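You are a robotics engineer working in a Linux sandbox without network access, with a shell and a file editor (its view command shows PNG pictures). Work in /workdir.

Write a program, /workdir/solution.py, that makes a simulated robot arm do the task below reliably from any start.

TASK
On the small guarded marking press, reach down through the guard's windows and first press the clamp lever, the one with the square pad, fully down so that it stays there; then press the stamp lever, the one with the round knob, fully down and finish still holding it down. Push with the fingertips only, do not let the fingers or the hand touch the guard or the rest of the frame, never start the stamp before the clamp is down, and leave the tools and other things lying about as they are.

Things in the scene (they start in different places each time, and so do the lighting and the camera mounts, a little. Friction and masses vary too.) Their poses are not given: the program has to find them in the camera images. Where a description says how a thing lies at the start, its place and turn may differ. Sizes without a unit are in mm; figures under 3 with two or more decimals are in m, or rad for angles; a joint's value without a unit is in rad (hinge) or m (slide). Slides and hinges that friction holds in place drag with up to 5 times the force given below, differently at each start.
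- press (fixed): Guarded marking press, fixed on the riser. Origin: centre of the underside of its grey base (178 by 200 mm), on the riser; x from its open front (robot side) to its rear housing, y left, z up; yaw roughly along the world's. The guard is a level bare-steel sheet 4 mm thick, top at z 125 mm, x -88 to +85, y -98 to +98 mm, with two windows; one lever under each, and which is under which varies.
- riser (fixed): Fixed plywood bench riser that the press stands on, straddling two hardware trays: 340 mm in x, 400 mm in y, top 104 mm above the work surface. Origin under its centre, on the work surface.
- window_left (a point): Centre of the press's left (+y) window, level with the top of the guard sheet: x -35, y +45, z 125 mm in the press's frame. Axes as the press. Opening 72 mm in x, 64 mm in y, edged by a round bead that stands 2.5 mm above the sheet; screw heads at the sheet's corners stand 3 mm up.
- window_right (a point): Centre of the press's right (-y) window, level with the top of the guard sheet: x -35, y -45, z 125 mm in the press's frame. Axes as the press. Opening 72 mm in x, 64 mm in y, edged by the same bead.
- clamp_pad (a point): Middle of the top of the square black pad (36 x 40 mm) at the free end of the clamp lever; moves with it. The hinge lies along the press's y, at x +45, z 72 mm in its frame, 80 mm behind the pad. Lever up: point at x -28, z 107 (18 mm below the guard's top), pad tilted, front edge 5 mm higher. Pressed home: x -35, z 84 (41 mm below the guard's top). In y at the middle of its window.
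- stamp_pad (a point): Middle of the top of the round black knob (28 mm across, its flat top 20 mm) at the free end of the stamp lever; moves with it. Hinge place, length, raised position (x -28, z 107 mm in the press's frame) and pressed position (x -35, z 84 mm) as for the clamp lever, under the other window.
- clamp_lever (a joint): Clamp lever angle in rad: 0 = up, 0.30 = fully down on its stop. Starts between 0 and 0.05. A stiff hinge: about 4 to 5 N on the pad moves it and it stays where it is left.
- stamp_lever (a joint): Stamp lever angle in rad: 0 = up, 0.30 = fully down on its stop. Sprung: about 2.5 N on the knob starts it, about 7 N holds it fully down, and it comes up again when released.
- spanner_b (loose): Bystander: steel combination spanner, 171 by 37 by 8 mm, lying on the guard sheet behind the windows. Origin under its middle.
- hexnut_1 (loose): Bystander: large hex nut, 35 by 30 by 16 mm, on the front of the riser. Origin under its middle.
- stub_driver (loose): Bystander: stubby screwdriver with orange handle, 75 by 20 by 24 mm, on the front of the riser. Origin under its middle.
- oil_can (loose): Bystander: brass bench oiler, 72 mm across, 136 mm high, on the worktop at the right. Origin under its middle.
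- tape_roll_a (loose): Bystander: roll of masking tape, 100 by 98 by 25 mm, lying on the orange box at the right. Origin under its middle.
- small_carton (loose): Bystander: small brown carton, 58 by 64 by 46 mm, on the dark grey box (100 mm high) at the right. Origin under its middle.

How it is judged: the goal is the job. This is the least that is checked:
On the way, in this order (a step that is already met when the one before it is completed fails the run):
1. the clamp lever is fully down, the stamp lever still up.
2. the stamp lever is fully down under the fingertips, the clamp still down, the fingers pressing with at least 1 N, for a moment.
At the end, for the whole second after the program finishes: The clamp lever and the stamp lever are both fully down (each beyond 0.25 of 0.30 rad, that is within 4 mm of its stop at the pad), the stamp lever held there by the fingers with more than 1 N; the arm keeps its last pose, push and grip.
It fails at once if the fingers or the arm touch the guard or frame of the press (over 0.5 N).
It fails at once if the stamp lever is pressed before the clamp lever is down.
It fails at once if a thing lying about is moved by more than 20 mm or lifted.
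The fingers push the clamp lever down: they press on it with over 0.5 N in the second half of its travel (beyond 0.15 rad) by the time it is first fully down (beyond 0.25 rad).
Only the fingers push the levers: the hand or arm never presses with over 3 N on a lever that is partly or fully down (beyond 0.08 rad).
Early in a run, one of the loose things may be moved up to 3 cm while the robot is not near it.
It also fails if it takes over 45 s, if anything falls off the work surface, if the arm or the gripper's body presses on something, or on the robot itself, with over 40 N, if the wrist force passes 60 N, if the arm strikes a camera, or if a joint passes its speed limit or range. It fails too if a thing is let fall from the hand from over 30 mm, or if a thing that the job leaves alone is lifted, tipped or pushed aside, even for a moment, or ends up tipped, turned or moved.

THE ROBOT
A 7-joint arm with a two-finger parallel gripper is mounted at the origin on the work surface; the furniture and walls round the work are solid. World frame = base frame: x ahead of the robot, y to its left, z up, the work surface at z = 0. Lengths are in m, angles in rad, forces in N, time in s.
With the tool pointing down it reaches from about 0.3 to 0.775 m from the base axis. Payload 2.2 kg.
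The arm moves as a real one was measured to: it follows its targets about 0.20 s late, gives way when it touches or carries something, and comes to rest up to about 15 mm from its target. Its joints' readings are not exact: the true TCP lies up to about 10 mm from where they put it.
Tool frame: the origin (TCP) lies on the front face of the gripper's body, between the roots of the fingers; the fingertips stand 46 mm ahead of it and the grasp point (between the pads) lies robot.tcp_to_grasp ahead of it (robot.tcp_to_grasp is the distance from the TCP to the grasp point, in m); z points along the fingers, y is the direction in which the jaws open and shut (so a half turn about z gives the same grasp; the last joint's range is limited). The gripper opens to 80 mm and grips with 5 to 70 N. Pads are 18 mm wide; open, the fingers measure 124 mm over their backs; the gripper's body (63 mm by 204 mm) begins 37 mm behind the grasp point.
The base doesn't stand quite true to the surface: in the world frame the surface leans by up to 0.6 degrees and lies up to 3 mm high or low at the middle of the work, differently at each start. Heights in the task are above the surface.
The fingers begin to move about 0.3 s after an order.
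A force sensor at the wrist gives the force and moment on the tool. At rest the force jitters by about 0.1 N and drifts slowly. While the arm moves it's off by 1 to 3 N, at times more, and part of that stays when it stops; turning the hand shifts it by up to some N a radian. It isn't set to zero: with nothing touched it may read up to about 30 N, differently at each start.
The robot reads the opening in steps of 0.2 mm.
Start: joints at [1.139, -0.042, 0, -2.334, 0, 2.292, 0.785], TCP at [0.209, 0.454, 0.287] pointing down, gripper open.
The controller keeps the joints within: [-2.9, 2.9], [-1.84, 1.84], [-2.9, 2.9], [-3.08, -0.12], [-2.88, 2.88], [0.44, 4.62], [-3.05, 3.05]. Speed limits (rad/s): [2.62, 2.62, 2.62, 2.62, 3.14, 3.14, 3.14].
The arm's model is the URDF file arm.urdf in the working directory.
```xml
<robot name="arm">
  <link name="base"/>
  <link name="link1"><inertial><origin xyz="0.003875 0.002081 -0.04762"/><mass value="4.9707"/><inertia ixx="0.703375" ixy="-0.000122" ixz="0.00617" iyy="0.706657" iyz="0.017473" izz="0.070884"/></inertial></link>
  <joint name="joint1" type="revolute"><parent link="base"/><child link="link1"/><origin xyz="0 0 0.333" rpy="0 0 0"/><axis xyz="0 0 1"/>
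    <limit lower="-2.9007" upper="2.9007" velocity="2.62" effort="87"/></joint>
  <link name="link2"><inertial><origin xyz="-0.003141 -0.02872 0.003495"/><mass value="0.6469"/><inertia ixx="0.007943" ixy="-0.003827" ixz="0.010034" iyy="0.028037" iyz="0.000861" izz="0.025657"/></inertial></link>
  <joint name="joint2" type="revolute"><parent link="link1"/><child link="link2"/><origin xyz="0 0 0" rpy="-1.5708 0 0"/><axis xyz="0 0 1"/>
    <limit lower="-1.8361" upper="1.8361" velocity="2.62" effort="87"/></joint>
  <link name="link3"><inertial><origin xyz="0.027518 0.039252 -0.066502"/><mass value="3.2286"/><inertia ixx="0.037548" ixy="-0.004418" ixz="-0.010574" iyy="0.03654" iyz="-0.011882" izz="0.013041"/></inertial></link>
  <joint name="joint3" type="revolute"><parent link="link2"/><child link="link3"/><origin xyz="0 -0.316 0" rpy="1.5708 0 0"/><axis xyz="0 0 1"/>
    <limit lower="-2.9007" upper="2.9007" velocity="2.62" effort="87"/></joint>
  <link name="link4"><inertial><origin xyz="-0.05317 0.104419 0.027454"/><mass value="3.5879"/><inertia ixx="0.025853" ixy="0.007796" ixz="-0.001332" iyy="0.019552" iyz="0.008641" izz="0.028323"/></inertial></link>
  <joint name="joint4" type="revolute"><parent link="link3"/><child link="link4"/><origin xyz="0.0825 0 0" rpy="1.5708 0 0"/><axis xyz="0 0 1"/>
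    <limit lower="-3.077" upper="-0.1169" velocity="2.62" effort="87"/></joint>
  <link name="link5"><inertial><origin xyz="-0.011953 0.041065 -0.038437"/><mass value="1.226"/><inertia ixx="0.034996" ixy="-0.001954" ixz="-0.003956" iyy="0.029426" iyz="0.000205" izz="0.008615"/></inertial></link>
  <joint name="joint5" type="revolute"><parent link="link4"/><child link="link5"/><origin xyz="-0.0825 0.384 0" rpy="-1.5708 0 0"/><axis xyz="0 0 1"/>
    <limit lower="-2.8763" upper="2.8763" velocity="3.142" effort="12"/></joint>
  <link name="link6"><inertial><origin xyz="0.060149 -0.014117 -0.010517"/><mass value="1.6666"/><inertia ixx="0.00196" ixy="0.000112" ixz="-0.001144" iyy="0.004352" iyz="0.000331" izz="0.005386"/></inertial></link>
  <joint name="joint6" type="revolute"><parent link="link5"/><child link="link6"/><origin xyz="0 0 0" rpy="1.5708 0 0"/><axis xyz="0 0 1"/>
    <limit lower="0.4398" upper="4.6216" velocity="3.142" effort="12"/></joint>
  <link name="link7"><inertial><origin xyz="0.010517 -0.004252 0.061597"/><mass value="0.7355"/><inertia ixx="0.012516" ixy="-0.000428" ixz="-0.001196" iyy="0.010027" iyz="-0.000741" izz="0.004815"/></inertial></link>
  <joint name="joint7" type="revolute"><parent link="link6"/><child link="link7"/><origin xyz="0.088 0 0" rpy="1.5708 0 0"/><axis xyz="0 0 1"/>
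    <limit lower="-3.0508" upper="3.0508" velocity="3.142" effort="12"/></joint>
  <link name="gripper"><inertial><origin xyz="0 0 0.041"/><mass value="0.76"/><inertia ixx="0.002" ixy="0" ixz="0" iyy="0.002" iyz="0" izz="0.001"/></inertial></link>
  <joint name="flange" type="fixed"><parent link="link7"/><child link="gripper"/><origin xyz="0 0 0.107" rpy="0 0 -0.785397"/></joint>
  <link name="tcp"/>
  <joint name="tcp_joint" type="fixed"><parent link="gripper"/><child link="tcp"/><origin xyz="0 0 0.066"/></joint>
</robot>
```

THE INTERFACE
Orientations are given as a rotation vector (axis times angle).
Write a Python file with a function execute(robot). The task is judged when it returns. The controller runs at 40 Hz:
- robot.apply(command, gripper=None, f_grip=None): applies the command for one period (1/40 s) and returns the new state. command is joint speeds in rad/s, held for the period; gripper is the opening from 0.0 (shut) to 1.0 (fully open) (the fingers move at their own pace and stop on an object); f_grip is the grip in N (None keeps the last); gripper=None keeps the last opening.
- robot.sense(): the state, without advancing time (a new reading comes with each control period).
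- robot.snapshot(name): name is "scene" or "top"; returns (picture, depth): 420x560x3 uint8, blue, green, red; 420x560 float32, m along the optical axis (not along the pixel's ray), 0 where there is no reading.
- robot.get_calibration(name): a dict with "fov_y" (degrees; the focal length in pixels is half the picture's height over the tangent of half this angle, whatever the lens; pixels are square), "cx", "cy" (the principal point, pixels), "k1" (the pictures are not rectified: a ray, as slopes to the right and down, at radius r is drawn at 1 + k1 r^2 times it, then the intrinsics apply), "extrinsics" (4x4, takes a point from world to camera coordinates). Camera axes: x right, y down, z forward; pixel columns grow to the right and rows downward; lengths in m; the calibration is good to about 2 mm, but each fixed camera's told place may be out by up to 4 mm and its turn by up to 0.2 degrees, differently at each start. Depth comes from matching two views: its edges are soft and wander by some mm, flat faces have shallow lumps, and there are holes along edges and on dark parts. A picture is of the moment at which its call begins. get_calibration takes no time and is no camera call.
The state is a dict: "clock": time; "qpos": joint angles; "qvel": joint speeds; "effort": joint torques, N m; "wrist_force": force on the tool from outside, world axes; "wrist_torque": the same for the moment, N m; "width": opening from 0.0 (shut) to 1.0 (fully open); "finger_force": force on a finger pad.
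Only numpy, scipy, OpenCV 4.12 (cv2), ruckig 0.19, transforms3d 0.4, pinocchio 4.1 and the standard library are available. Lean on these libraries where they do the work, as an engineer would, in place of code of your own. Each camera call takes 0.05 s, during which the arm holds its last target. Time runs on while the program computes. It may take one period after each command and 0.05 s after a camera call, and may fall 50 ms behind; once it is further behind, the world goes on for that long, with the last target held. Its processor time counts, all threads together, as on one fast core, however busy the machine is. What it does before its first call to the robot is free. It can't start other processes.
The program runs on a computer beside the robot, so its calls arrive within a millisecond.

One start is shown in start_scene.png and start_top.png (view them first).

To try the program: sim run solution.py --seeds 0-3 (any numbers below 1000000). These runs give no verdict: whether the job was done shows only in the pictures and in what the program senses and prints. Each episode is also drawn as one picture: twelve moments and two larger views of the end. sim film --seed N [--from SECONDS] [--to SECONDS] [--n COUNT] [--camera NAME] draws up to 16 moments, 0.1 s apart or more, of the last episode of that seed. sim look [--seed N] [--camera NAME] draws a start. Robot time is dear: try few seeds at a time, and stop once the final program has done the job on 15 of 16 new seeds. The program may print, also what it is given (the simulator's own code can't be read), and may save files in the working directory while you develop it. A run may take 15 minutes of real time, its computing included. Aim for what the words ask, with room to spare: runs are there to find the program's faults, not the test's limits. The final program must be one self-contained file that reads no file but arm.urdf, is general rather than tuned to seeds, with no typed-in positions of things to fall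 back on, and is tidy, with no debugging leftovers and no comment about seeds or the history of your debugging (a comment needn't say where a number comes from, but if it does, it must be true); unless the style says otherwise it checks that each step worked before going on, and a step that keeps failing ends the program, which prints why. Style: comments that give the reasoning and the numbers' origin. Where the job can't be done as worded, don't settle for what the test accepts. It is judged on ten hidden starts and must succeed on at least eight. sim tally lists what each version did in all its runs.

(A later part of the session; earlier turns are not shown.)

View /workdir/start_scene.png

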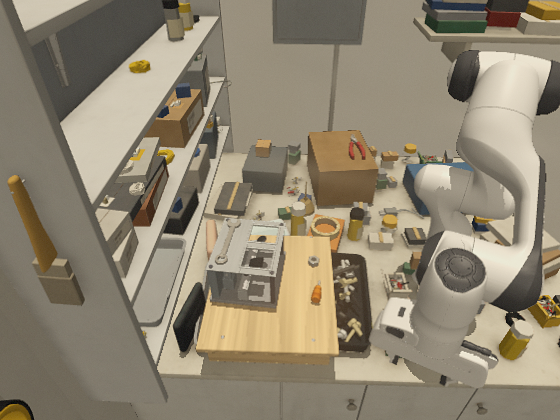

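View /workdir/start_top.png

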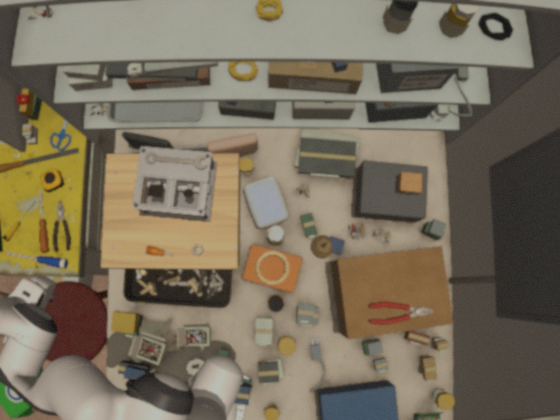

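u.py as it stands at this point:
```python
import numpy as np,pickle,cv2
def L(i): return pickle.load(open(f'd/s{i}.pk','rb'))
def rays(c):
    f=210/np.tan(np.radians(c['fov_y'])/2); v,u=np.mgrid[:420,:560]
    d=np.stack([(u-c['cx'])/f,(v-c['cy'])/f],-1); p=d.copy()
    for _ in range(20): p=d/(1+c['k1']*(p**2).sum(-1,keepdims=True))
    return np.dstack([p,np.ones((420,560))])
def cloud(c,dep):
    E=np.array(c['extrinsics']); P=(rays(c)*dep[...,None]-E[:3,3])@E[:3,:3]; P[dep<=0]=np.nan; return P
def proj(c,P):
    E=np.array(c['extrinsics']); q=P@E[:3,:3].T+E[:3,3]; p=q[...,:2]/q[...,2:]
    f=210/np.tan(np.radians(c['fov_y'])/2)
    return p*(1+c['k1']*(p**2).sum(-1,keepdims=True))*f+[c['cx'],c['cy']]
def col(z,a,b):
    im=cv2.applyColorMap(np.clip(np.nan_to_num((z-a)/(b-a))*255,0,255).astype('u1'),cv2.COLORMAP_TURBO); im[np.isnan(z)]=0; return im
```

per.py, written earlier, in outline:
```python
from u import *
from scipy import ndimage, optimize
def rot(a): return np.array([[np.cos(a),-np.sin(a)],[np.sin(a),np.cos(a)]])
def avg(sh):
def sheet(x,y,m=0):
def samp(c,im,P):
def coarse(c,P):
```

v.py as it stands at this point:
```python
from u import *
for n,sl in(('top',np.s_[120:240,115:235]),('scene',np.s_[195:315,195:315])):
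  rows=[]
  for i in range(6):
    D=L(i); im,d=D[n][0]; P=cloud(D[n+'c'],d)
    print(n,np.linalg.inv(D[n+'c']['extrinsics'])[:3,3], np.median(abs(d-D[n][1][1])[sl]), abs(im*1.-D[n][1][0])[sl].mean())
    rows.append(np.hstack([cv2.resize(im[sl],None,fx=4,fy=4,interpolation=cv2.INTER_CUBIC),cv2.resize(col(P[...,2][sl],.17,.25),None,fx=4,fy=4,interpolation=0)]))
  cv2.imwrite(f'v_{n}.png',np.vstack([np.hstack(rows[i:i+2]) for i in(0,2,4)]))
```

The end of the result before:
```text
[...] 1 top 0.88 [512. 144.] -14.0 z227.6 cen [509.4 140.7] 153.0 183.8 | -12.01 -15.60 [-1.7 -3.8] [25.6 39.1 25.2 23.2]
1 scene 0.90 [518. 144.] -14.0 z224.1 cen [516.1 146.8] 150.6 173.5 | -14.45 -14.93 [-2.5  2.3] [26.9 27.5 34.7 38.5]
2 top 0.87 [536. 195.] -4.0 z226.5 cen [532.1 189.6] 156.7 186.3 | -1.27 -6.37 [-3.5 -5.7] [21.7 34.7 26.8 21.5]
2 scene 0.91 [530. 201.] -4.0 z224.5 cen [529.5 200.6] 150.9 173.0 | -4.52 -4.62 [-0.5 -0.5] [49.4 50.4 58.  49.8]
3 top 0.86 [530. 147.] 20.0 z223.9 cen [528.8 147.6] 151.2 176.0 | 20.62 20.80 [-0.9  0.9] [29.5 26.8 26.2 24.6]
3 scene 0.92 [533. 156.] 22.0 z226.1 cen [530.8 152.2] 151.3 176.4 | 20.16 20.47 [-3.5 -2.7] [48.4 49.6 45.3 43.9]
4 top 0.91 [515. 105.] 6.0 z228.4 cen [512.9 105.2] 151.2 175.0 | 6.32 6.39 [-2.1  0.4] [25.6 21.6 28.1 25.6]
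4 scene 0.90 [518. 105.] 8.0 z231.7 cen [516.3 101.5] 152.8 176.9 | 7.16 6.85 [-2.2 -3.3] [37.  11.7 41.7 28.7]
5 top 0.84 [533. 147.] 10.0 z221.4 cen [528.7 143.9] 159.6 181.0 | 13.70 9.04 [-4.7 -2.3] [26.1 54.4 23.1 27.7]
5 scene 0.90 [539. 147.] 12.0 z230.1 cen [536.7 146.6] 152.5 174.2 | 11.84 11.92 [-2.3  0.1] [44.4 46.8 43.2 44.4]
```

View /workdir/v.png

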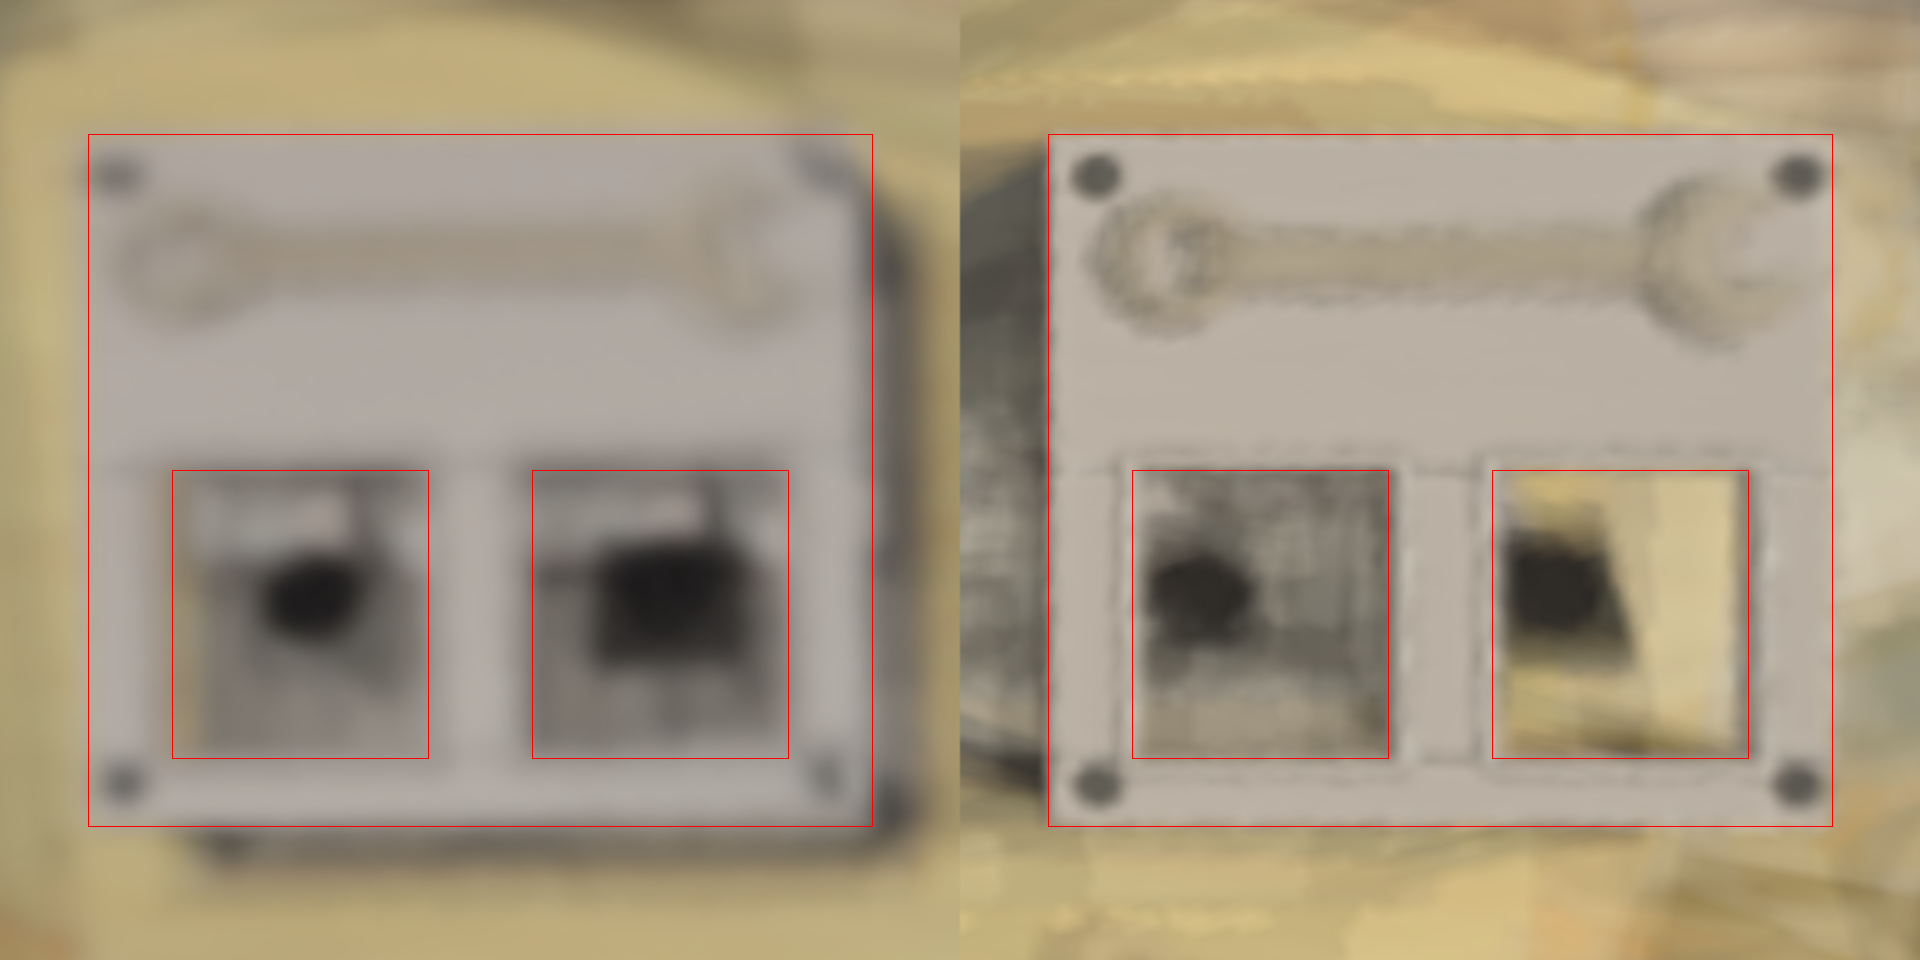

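```bash
cd /workdir; (cat u.py; sed -e '/^from u/d' -e '/^if __name__/,$d' per.py; cat <<'E'
import pinocchio as pin
M=pin.buildModelFromUrdf('arm.urdf'); DA=M.createData(); FR=M.getFrameId('tcp')
def fk(q): pin.framesForwardKinematics(M,DA,q); return DA.oMf[FR].copy()
def ik(T,q):
    q=q.copy()
    for _ in range(50):
        C=fk(q); e=np.r_[T.translation-C.translation,pin.log3(T.rotation@C.rotation.T)]
        if abs(e).max()<1e-6: break
        J=pin.computeFrameJacobian(M,DA,q,FR,pin.LOCAL_WORLD_ALIGNED); J[:,2]=0
        q+=np.clip(np.linalg.pinv(J)@e,-.3,.3)
    return q
def execute(robot):
    D={'log':[],'h':[]}
    for n in('top','scene'):
        D[n]=[robot.snapshot(n) for _ in range(4)]; D[n+'c']=robot.get_calibration(n)
    c=D['scenec']; im,d=avg(D['scene']); s,xy,a=coarse(c,cloud(c,d))
    st=robot.sense(); print(st['clock']); qc=st['qpos'].copy()
    def step(q):
        nonlocal qc,st
        st=robot.apply((q-qc)*40,gripper=0.,f_grip=20); qc=q.copy(); D['log'].append((qc,st))
    def go(q,T,w=0):
        q0=qc.copy(); n=int(T*40)
        for k in range(1,n+1): t=k/n; step(q0+(q-q0)*t**3*(10-15*t+6*t*t))
        for k in range(int(w*40)): step(q)
    R=pin.rpy.rpyToMatrix(np.pi,0,a)
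    def T(x,y,z): return pin.SE3(R,np.r_[xy+rot(a)@[x,y],ZG+.046+z])
    def shot(G):
        C=fk(st['qpos']); print('err',((C.translation-G.translation)*1e3).round(1),np.degrees(pin.log3(C.rotation@G.rotation.T)).round(2),((st['qpos']-qc)*1e3).round(1),st['wrist_force'].round(1))
        D['h'].append(dict(T=C.homogeneous,**{n:[robot.snapshot(n) for _ in range(3)] for n in('top','scene')}))
    U=fk(qc); U.translation[2]+=.08; go(ik(U,qc),.8)
    go(ik(T(-.033,-.045,.08),qc),2)
    for p in[(-.033,-.045,.025),(-.033,.045,.025)]:
        G=T(*p); q=ik(G,qc); go(q,1.2,.8); shot(G)
        for k in range(80): step(qc+(q-st['qpos'])*2/40)
        shot(G)
    q0=ik(G,qc); b=qc-q0
    for k in range(120): step(ik(T(-.033,.045,.025+k*.0003),q0)+b)
    for k in range(120,0,-1): step(ik(T(-.033,.045,.025+k*.0003),q0)+b)
    go(qc,.5)
    pickle.dump(D,open('d/h_%.5f.pk'%abs(D['topc']['extrinsics'][0][3]),'wb'))
E
) > hov.py; sim run hov.py --seeds 0-3;  i=0; for k in 12574 13501 12159 12857; do mv d/h_0.$k.pk d/sh$i.pk; i=$((i+1)); done
cat > v.py <<'E'
from per import *
for n,w,f in(('scene',48,5),('top',60,4)):
  rows=[]
  for i in range(4):
    D=L(f'h{i}'); r=[]
    for h in D['h'][1::2]:
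      c=D[n+'c']; im,d=avg(h[n]); T=h['T']; P=(cloud(c,d)-T[:3,3])@T[:3,:3]
      u,v=proj(c,T[:3,3]).astype(int); sl=np.s_[v-w:v+w,u-w:u+w]
      a=cv2.resize(im[sl].astype('u1'),None,fx=f,fy=f,interpolation=cv2.INTER_CUBIC)
      for p in[(0,0,.046),(0,0,0),(0,.1,0),(0,-.1,0)]:
        x=(proj(c,T[:3,3]+T[:3,:3]@p)-[u-w,v-w]+.5)*f; cv2.circle(a,tuple(x.astype(int).tolist()),2,(0,0,255),-1)
      r+=[a,cv2.resize(col(-P[...,2][sl],-.08,.1),None,fx=f,fy=f,interpolation=0)]
    rows.append(np.hstack(r))
  cv2.imwrite(f'v_{n}.png',np.vstack(rows))
E
python3 v.py; python3 -c "import matplotlib"
```

View /workdir/v_scene.png

View /workdir/v_top.png

```text
seed 0: ran (20.47 s, 0.27 s of it while the program computed)
  peaks (forces smoothed over 0.04 s; joint_speed as a share of its limit): {'wrist_N': 1.23, 'joint_speed': 0.36}
  printed:
    0.5917
    err [ 1.2 -1.7  0.3] [-0.05  0.99  0.84] [  9.    8.6 -12.9  15.    0.  -23.7 -18.6] [ 5.2  3.4 -9.5]
    err [ 0.8  0.1 -0.6] [-0.    0.03 -0.01] [ 15.6  36.  -17.8  33.5   0.1 -22.1 -17.5] [ 5.5  3.7 -9.5]
    err [-2.9 -3.9 -2.6] [-0.04 -0.08  0.84] [ -5.   -7.9  -0.4 -17.   -1.2  10.3 -19.3] [ 5.3  3.4 -9.4]
    err [ 0.2 -0.1 -0.2] [-0.05 -0.    0.01] [ -6.7  -7.   -2.1 -20.2  -5.7  22.9 -19.5] [ 5.3  3.3 -9.6]
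seed 1: ran (20.38 s, 0.18 s of it while the program computed)
  peaks (forces smoothed over 0.04 s; joint_speed as a share of its limit): {'wrist_N': 1.17, 'joint_speed': 0.33}
  printed:
    0.5833
    err [ 1.2 -1.9  0.2] [-0.16  1.05  0.83] [  8.5   8.7 -12.9  15.1   0.  -24.8 -18.9] [-1.8 -5.2 -2.1]
    err [ 0.7  0.2 -0.6] [-0.    0.02 -0.01] [ 15.5  35.7 -18.1  33.4   0.  -23.3 -17.7] [-1.8 -5.6 -2.2]
    err [-1.8 -3.9 -3.3] [ 0.2  -0.45  0.81] [ -4.5  -7.2  -1.1 -20.6   0.8  22.  -20.2] [-1.8 -5.1 -2.3]
    err [ 0.2  0.2 -0.1] [ 0.03  0.03 -0.01] [ -4.1  -7.4  -4.6 -20.6   4.   21.7 -23.2] [-1.7 -5.4 -2.5]
seed 2: ran (20.44 s, 0.24 s of it while the program computed)
  peaks (forces smoothed over 0.04 s; joint_speed as a share of its limit): {'wrist_N': 1.15, 'joint_speed': 0.3}
  printed:
    0.5917
    err [ 1.5 -2.1  0.2] [-0.3   0.98  0.83] [  7.5   8.6 -12.3  15.5   0.  -24.7 -19.2] [-0.8 -2.7 -8. ]
    err [ 0.6  0.2 -0.5] [-0.    0.01 -0.01] [ 15.5  34.6 -18.2  34.4   0.  -23.7 -17.9] [-1.2 -2.6 -8.1]
    err [-1.8 -3.9 -3. ] [ 0.31 -0.42  0.8 ] [ -4.2  -8.5  -1.  -21.9   2.4  22.3 -20.6] [-1.1 -2.6 -8. ]
    err [ 0.2  0.2 -0.2] [ 0.09  0.06 -0.04] [ -4.5  -8.2  -4.5 -21.5  11.8  22.  -26.1] [-0.9 -2.7 -8.3]
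seed 3: ran (20.49 s, 0.29 s of it while the program computed)
  peaks (forces smoothed over 0.04 s; joint_speed as a share of its limit): {'wrist_N': 1.16, 'joint_speed': 0.34}
  printed:
    0.5917
    err [ 1.3 -0.5  0.4] [-0.2   0.88 -0.58] [  9.7   8.6 -11.1  15.7   0.  -22.8   8.8] [ 2.6 -0.4  0.2]
    err [ 0.6  0.1 -0.5] [-0.    0.01  0.01] [ 17.7  34.3 -16.4  34.9   0.  -22.   16.3] [ 2.6 -0.6 -0. ]
    err [ 6.8  0.1 -3.8] [-0.14  0.45  0.85] [ -4.4  26.3   0.   23.9  -0.1  -5.8 -19.1] [ 2.7 -0.6 -0.2]
    err [-0.5 -0.2  0.6] [-0.03  0.06 -0.  ] [ -8.3  28.    0.1  30.2  -0.5 -24.8 -21.2] [ 2.8 -0.4  0. ]
seed 0 drawn, picture: /workdir/pics/film_10_0.png
seed 1 drawn, picture: /workdir/pics/film_10_1.png
seed 2 drawn, picture: /workdir/pics/film_10_2.png
seed 3 drawn, picture: /workdir/pics/film_10_3.png
4 run
Traceback (most recent call last):
  File "<string>", line 1, in <module>
    import matplotlib
ModuleNotFoundError: No module named 'matplotlib'
```

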